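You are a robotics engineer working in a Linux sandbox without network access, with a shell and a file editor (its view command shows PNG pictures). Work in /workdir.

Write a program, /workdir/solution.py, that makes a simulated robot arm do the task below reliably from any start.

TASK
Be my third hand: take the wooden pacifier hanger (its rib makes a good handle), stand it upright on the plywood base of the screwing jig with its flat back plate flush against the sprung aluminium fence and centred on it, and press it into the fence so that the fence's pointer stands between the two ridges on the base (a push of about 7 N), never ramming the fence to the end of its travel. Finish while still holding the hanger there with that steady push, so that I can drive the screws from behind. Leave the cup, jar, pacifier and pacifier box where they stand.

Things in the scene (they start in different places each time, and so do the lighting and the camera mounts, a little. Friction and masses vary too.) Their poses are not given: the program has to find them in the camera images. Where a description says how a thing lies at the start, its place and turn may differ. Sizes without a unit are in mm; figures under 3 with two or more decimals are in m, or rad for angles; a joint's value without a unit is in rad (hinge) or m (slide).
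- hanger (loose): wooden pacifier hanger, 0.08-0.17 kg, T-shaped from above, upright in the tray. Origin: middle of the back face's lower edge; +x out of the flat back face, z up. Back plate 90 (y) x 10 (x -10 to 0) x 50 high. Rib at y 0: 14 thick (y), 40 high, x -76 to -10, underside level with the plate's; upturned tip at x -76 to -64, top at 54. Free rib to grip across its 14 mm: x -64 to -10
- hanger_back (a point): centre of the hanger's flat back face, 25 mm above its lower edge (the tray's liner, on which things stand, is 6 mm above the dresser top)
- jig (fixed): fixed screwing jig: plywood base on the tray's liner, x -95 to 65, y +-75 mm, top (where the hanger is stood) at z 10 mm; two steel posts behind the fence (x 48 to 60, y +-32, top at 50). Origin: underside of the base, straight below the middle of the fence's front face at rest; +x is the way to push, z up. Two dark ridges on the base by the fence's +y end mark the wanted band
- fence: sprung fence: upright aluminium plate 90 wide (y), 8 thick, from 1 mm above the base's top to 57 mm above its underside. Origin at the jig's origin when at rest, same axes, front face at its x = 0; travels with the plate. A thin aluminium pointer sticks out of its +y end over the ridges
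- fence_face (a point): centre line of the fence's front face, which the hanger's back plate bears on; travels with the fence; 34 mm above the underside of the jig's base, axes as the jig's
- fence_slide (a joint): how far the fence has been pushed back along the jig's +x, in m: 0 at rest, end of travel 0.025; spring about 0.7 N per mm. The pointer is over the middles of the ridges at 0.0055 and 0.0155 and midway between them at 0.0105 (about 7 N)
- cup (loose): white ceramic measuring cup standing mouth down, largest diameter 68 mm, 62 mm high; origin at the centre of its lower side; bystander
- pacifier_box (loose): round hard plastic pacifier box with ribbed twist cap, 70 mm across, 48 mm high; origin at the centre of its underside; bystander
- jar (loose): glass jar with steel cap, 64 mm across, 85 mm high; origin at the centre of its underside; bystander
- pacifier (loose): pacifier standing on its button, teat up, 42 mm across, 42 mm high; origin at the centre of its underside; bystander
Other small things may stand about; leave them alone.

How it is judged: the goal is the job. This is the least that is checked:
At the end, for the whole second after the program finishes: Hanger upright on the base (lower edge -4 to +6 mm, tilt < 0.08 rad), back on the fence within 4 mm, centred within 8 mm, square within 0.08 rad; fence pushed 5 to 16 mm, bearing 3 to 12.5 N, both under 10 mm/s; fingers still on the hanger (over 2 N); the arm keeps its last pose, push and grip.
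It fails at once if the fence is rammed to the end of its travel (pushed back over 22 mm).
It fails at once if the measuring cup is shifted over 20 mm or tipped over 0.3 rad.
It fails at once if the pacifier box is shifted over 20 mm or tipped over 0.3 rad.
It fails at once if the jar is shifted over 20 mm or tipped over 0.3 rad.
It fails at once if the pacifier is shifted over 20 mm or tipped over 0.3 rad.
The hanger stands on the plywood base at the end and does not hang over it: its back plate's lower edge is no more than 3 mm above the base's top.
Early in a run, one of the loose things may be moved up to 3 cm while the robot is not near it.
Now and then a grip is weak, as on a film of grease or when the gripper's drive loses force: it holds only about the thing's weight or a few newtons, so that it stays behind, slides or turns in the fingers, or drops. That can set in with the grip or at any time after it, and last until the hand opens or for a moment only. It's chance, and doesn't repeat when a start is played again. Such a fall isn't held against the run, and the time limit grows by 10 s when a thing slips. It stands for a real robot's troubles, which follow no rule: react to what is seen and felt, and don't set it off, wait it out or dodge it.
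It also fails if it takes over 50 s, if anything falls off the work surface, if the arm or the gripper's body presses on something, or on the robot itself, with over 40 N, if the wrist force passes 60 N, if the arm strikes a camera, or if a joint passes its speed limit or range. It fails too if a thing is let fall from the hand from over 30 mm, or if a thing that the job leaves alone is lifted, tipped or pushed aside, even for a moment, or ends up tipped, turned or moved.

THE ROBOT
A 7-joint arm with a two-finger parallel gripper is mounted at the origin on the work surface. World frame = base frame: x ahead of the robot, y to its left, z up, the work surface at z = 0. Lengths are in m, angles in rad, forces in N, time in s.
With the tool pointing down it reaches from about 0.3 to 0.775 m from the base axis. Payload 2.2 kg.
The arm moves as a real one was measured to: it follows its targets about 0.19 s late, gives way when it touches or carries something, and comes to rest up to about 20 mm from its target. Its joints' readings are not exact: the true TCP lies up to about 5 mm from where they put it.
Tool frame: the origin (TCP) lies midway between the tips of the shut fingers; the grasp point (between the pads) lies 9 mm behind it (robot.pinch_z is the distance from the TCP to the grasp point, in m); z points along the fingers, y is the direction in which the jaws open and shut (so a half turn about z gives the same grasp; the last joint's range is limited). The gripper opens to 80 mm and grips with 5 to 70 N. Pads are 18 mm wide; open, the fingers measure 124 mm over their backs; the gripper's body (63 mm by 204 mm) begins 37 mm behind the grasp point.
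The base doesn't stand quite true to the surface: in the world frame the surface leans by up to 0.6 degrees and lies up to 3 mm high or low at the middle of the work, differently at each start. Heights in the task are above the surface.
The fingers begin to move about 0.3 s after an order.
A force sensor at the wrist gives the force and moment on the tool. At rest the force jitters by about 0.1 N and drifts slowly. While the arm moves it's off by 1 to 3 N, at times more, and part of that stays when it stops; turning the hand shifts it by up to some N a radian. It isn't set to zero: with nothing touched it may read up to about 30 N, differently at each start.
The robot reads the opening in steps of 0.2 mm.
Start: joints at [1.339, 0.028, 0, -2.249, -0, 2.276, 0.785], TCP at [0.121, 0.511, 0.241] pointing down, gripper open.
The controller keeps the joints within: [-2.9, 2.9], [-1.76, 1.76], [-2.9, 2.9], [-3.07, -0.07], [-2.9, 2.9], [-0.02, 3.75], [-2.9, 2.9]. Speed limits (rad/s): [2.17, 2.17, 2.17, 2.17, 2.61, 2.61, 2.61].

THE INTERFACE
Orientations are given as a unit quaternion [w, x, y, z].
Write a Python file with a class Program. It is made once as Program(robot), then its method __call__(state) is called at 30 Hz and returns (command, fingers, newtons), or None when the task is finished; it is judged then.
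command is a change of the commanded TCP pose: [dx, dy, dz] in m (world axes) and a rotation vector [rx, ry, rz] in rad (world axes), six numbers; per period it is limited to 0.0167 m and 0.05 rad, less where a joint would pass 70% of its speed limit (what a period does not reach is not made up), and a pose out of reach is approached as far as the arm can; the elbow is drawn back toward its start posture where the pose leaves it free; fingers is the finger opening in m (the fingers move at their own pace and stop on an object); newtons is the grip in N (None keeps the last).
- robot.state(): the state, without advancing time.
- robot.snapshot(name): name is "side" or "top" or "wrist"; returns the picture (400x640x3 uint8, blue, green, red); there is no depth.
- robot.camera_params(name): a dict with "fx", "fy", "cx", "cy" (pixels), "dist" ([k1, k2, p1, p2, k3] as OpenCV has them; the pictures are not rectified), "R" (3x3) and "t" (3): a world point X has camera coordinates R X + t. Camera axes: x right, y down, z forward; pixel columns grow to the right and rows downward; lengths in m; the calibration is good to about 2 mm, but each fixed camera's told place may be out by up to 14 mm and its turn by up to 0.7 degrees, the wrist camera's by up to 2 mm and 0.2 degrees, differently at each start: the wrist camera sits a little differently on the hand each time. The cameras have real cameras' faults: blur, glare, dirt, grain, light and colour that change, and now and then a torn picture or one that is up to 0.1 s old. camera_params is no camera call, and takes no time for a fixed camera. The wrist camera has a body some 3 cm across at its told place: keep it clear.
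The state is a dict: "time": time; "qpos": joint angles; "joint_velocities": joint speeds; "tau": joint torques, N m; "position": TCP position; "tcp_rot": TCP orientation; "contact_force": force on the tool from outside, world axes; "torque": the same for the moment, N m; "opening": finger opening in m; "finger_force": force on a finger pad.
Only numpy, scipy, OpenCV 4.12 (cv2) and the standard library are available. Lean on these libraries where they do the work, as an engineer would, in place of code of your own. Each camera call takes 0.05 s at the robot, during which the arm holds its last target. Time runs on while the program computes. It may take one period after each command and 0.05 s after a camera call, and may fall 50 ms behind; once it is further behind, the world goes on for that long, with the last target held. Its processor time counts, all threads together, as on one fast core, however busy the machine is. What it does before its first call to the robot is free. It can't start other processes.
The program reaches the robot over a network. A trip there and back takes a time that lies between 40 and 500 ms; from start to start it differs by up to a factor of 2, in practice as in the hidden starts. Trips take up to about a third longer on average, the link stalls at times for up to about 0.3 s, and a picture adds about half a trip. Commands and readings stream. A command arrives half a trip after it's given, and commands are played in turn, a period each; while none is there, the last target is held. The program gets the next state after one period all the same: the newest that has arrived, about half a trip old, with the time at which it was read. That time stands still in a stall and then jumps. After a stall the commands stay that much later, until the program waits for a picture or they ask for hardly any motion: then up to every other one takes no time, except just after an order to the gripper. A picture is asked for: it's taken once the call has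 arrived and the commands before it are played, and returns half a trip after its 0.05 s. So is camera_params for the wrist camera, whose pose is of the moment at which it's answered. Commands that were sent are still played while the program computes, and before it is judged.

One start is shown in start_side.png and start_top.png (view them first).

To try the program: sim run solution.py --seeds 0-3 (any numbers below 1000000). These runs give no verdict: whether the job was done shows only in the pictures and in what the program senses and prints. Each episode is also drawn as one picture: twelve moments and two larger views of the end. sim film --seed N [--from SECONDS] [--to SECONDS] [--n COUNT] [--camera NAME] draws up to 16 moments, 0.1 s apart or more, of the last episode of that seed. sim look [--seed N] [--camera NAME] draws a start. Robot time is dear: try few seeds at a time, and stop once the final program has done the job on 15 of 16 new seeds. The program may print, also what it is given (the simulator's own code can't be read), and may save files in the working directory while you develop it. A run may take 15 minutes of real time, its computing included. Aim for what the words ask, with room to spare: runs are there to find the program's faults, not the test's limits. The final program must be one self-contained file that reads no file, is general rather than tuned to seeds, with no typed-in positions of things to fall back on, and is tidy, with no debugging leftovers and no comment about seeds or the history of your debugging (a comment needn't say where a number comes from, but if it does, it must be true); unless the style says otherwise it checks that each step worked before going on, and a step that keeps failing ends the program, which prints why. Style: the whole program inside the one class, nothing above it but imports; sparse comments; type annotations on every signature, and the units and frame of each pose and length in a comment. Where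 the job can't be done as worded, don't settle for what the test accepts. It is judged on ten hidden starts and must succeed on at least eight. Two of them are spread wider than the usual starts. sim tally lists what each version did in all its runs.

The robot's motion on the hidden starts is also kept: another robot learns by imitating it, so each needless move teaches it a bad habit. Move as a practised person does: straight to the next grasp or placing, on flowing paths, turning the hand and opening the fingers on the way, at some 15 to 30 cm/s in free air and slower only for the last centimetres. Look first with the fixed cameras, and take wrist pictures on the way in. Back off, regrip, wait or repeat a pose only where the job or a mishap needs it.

View /workdir/start_side.png

View /workdir/start_top.png

```bash
cd /workdir; ls -la; sim --help; sim run --help; sim look --help; sim film --help; nproc; python3 -V
```

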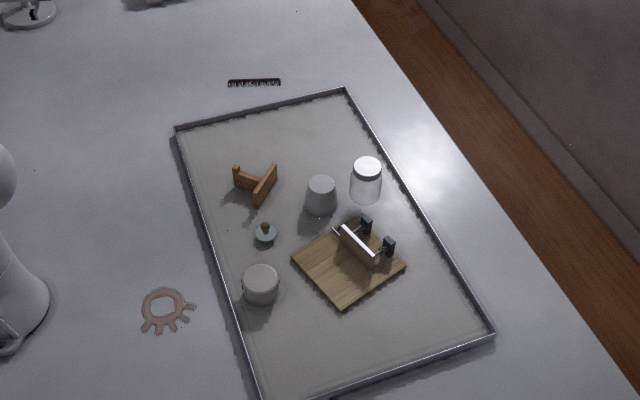

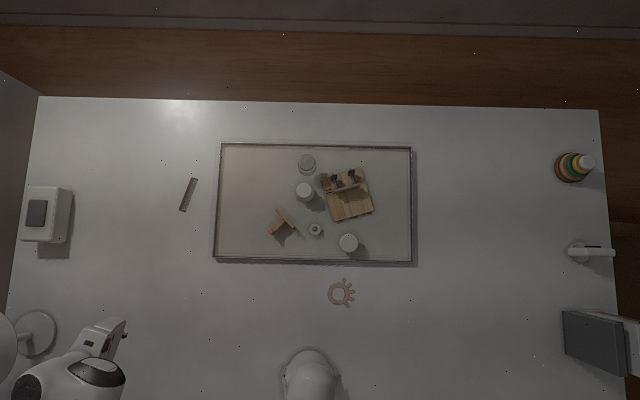

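```text
total 692
drwxr-xr-x  3 agent agent   4096 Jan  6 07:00 .
drwxr-xr-x 23 root  root    4096 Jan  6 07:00 ..
drwxr-xr-x  2 agent agent   4096 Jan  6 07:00 pics
-rw-r--r--  1 agent agent 386597 Jan  1  1970 start_side.png
-rw-r--r--  1 agent agent 303980 Jan  1  1970 start_top.png
usage: sim [-h] {run,look,film,tally} ...

positional arguments:
  {run,look,film,tally}

options:
  -h, --help            show this help message and exit
usage: sim run [-h] [--seeds SEEDS] [--film] program

positional arguments:
  program

options:
  -h, --help     show this help message and exit
  --seeds SEEDS
  --film
usage: sim look [-h] [--seed SEED] [--camera CAMERA]

options:
  -h, --help       show this help message and exit
  --seed SEED
  --camera CAMERA
usage: sim film [-h] [--seed SEED] [--from START] [--to STOP] [--n N]
                [--camera CAMERA]

options:
  -h, --help       show this help message and exit
  --seed SEED
  --from START
  --to STOP
  --n N
  --camera CAMERA
4
Python 3.13.15
```

```bash
cd /workdir; for s in 0 1 2 3; do sim look --seed $s; done; sim look --seed 0 --camera wrist; ls pics; sim tally
```

```text
picture: /workdir/pics/look_1.png
picture: /workdir/pics/look_2.png
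picture: /workdir/pics/look_3.png
picture: /workdir/pics/look_4.png
picture: /workdir/pics/look_5.png
look_1.png
look_2.png
look_3.png
look_4.png
look_5.png
no runs yet
```

```bash
cd /workdir; python3 -c "
import cv2
for i in range(1,6): print(cv2.imread(f'pics/look_{i}.png').shape)"
```

View /workdir/pics/look_1.png

View /workdir/pics/look_5.png

```text
(400, 640, 3)
(400, 640, 3)
(400, 640, 3)
(400, 640, 3)
(400, 640, 3)
```

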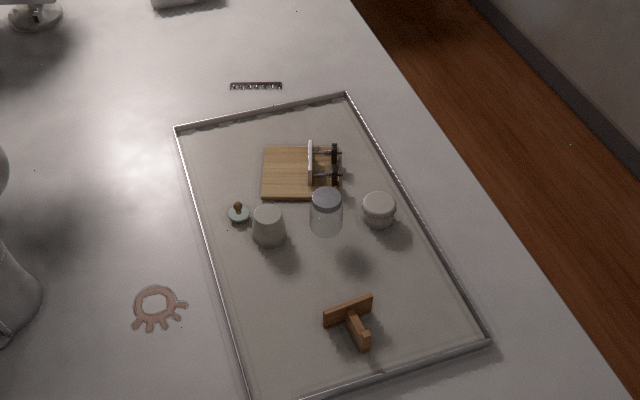

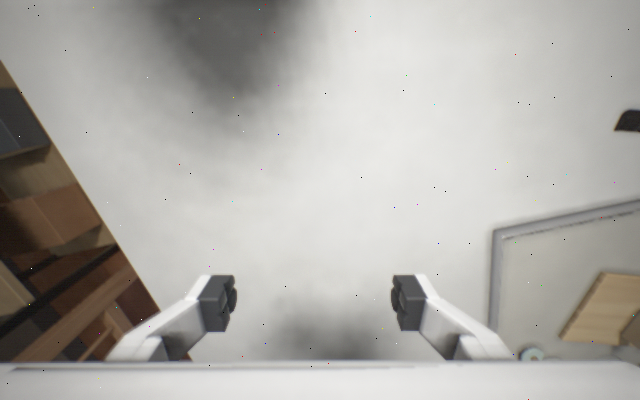

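```bash
cd /workdir; mkdir -p data; cat > probe0.py <<'E'
import numpy as np, pickle, time, os
class Program:
    def __init__(s, robot):
        s.r=robot
        d={}
        d['state']=robot.state()
        for c in ('side','top','wrist'):
            d[c]=robot.snapshot(c); d[c+'_p']=robot.camera_params(c)
            print(c, robot.state()['time'])
        n=len([f for f in os.listdir('data') if f.startswith('s_')])
        tag=abs(hash(d['side'].tobytes()))%100000
        pickle.dump(d,open(f'data/s_{tag}.pkl','wb'))
        print('tag',tag, robot.pinch_z, [a for a in dir(robot) if a[0]!='_'])
        np.set_printoptions(precision=4,suppress=True)
        print(d['state'])
        for c in ('side','top','wrist'):
            p=d[c+'_p']; print(c,p, -np.array(p['R']).T@np.array(p['t']))
    def __call__(s,state): return None
E
sim run probe0.py --seeds 0-1; ls data
```

```text
seed 0: ran (1.74 s)
  peaks (forces smoothed over 0.04 s; joint_speed as a share of its limit): {'wrist_N': 0.04, 'joint_speed': 0.0}
  printed:
    side 0.1083
    top 0.2333
    wrist 0.4167
    tag 99750 0.0088 ['Unreachable', 'camera_params', 'pinch_z', 'snapshot', 'state']
    {'time': 0.0, 'qpos': array([ 1.3389,  0.0353,  0.0001, -2.2485, -0.    ,  2.2764,  0.7854]), 'joint_velocities': array([-0.0011, -0.0005, -0.0009, -0.0003,  0.0007,  0.0013,  0.0001]), 'tau': array([ -0.0539, -30.4796,  -0.0054,  21.5718,   0.4736,   2.5051,
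             0.0108]), 'position': array([0.1205, 0.5103, 0.2372]), 'tcp_rot': array([ 0.0023,  0.7841,  0.6206, -0.0029]), 'contact_force': array([  9.6107,  18.6225, -31.2023]), 'torque': array([ 0.4885, -0.6063, -0.2147]), 'finger_force': 0.0, 'opening': 0.080543}
    side {'fx': 605.8, 'fy': 605.8, 'cx': 314.7, 'cy': 211.4, 'dist': array([0.0078, 0.    , 0.    , 0.    , 0.    ]), 'R': array([[ 0.9463, -0.3232, -0.0038],
           [-0.2465, -0.7139, -0.6554],
           [ 0.2092,  0.6212, -0.7552]]), 't': array([-0.547 ,  0.1645,  1.072 ])} [ 0.3339 -0.7253  0.9154]
    top {'fx': 341.71111111111117, 'fy': 341.71111111111117, 'cx': 319.5, 'cy': 199.5, 'dist': array([0., 0., 0., 0., 0.]), 'R': array([[-0.013 , -0.9999, -0.0043],
           [-0.9896,  0.0135, -0.143 ],
           [ 0.1431,  0.0024, -0.9897]]), 't': array([-0.0142,  0.5823,  1.122 ])} [ 0.4155 -0.0248  1.1937]
    wrist {'fx': 223.26666666666665, 'fy': 239.26666666666665, 'cx': 319.59999999999997, 'cy': 197.9333333333333, 'dist': array([0., 0., 0., 0., 0.]), 'R': array([[ 0.9734, -0.2293,  0.0002],
           [-0.2128, -0.9033,  0.3726],
           [-0.0852, -0.3627, -0.928 ]]), 't': array([-0.0037,  0.4382,  0.5296])} [0.142  0.5871 0.3282]
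seed 1: ran (1.77 s)
  peaks (forces smoothed over 0.04 s; joint_speed as a share of its limit): {'wrist_N': 0.03, 'joint_speed': 0.0}
  printed:
    side 0.1083
    top 0.2417
    wrist 0.4417
    tag 1718 0.0088 ['Unreachable', 'camera_params', 'pinch_z', 'snapshot', 'state']
    {'time': 0.0, 'qpos': array([ 1.3389,  0.0354,  0.0001, -2.2485,  0.    ,  2.2764,  0.7854]), 'joint_velocities': array([-0.001 , -0.0001,  0.0012,  0.0006,  0.0006,  0.0011,  0.0007]), 'tau': array([ -0.2517, -30.2964,  -0.1923,  21.6689,   0.4897,   2.5243,
             0.0104]), 'position': array([0.1205, 0.5103, 0.2372]), 'tcp_rot': array([ 0.0023,  0.7841,  0.6206, -0.0029]), 'contact_force': array([  2.8148, -17.6459,  -8.043 ]), 'torque': array([-0.2036,  0.038 , -0.1835]), 'finger_force': 0.0, 'opening': 0.080543}
    side {'fx': 605.8, 'fy': 605.8, 'cx': 314.7, 'cy': 211.4, 'dist': array([0.0078, 0.    , 0.    , 0.    , 0.    ]), 'R': array([[ 0.9359, -0.3511, -0.0283],
           [-0.2874, -0.7147, -0.6377],
           [ 0.2037,  0.605 , -0.7698]]), 't': array([-0.5409,  0.1891,  1.0768])} [ 0.3412 -0.7062  0.9342]
    top {'fx': 341.71111111111117, 'fy': 341.71111111111117, 'cx': 319.5, 'cy': 199.5, 'dist': array([0., 0., 0., 0., 0.]), 'R': array([[-0.0198, -0.9998, -0.0084],
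           [-0.9893,  0.0208, -0.1444],
           [ 0.1445,  0.0054, -0.9895]]), 't': array([0.0141, 0.568 , 1.1369])} [ 0.3979 -0.0039  1.2071]
    wrist {'fx': 223.26666666666665, 'fy': 239.26666666666665, 'cx': 319.59999999999997, 'cy': 197.9333333333333, 'dist': array([0., 0., 0., 0., 0.]), 'R': array([[ 0.9734, -0.2293,  0.0002],
           [-0.2128, -0.9033,  0.3726],
           [-0.0852, -0.3627, -0.928 ]]), 't': array([-0.0037,  0.4382,  0.5296])} [0.142  0.5871 0.3282]
2 run
s_1718.pkl
s_99750.pkl
```

```bash
cd /workdir; rm data/*; cat > probe0.py <<'E'
import numpy as np, pickle, time, os
class Program:
    def __init__(s, robot):
        d={}
        for c in ('side','top'):
            d[c]=robot.snapshot(c); d[c+'_p']=robot.camera_params(c)
        tag=int(d['side'].sum())%1000000
        pickle.dump(d,open(f'data/t_{tag}.pkl','wb'))
        print('tag',tag, robot.state()['time'])
    def __call__(s,state): return None
E
time sim run probe0.py --seeds 0-23 > log0.txt; python3 - <<'E'
import re,os,pickle,cv2,numpy as np
t=open('log0.txt').read()
for s,tag,tt in re.findall(r'seed (\d+):.*?tag (\d+) ([\d.]+)',t,re.S):
    os.rename(f'data/t_{tag}.pkl',f'data/s{s}.pkl'); print(s,tt,end='; ')
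D=[pickle.load(open(f'data/s{s}.pkl','rb')) for s in range(24)]
for k in range(2):
  cv2.imwrite(f'm_side{k}.png',np.vstack([np.hstack([D[k*12+r*4+c]['side'][50:400,130:530] for c in range(4)]) for r in range(3)]))
cv2.imwrite(f'm_top.png',np.vstack([np.hstack([cv2.resize(D[r*4+c]['top'][125:285,195:445],None,fx=1.6,fy=1.6) for c in range(4)]) for r in range(6)]))
E
```

```text
0 0.2333; 1 0.2417; 2 0.3333; 3 0.2167; 4 0.225; 5 0.375; 6 0.275; 7 0.2167; 8 0.3083; 9 0.2167; 10 0.2667; 11 0.2083; 12 0.2583; 13 0.3167; 14 0.225; 15 0.3167; 16 0.2917; 17 0.2917; 18 0.275; 19 0.4167; 20 0.275; 21 0.2083; 22 0.225; 23 0.275; 

real	0m25.278s
user	0m0.022s
sys	0m0.007s
```

View /workdir/m_side0.png

View /workdir/m_side1.png

View /workdir/m_top.png

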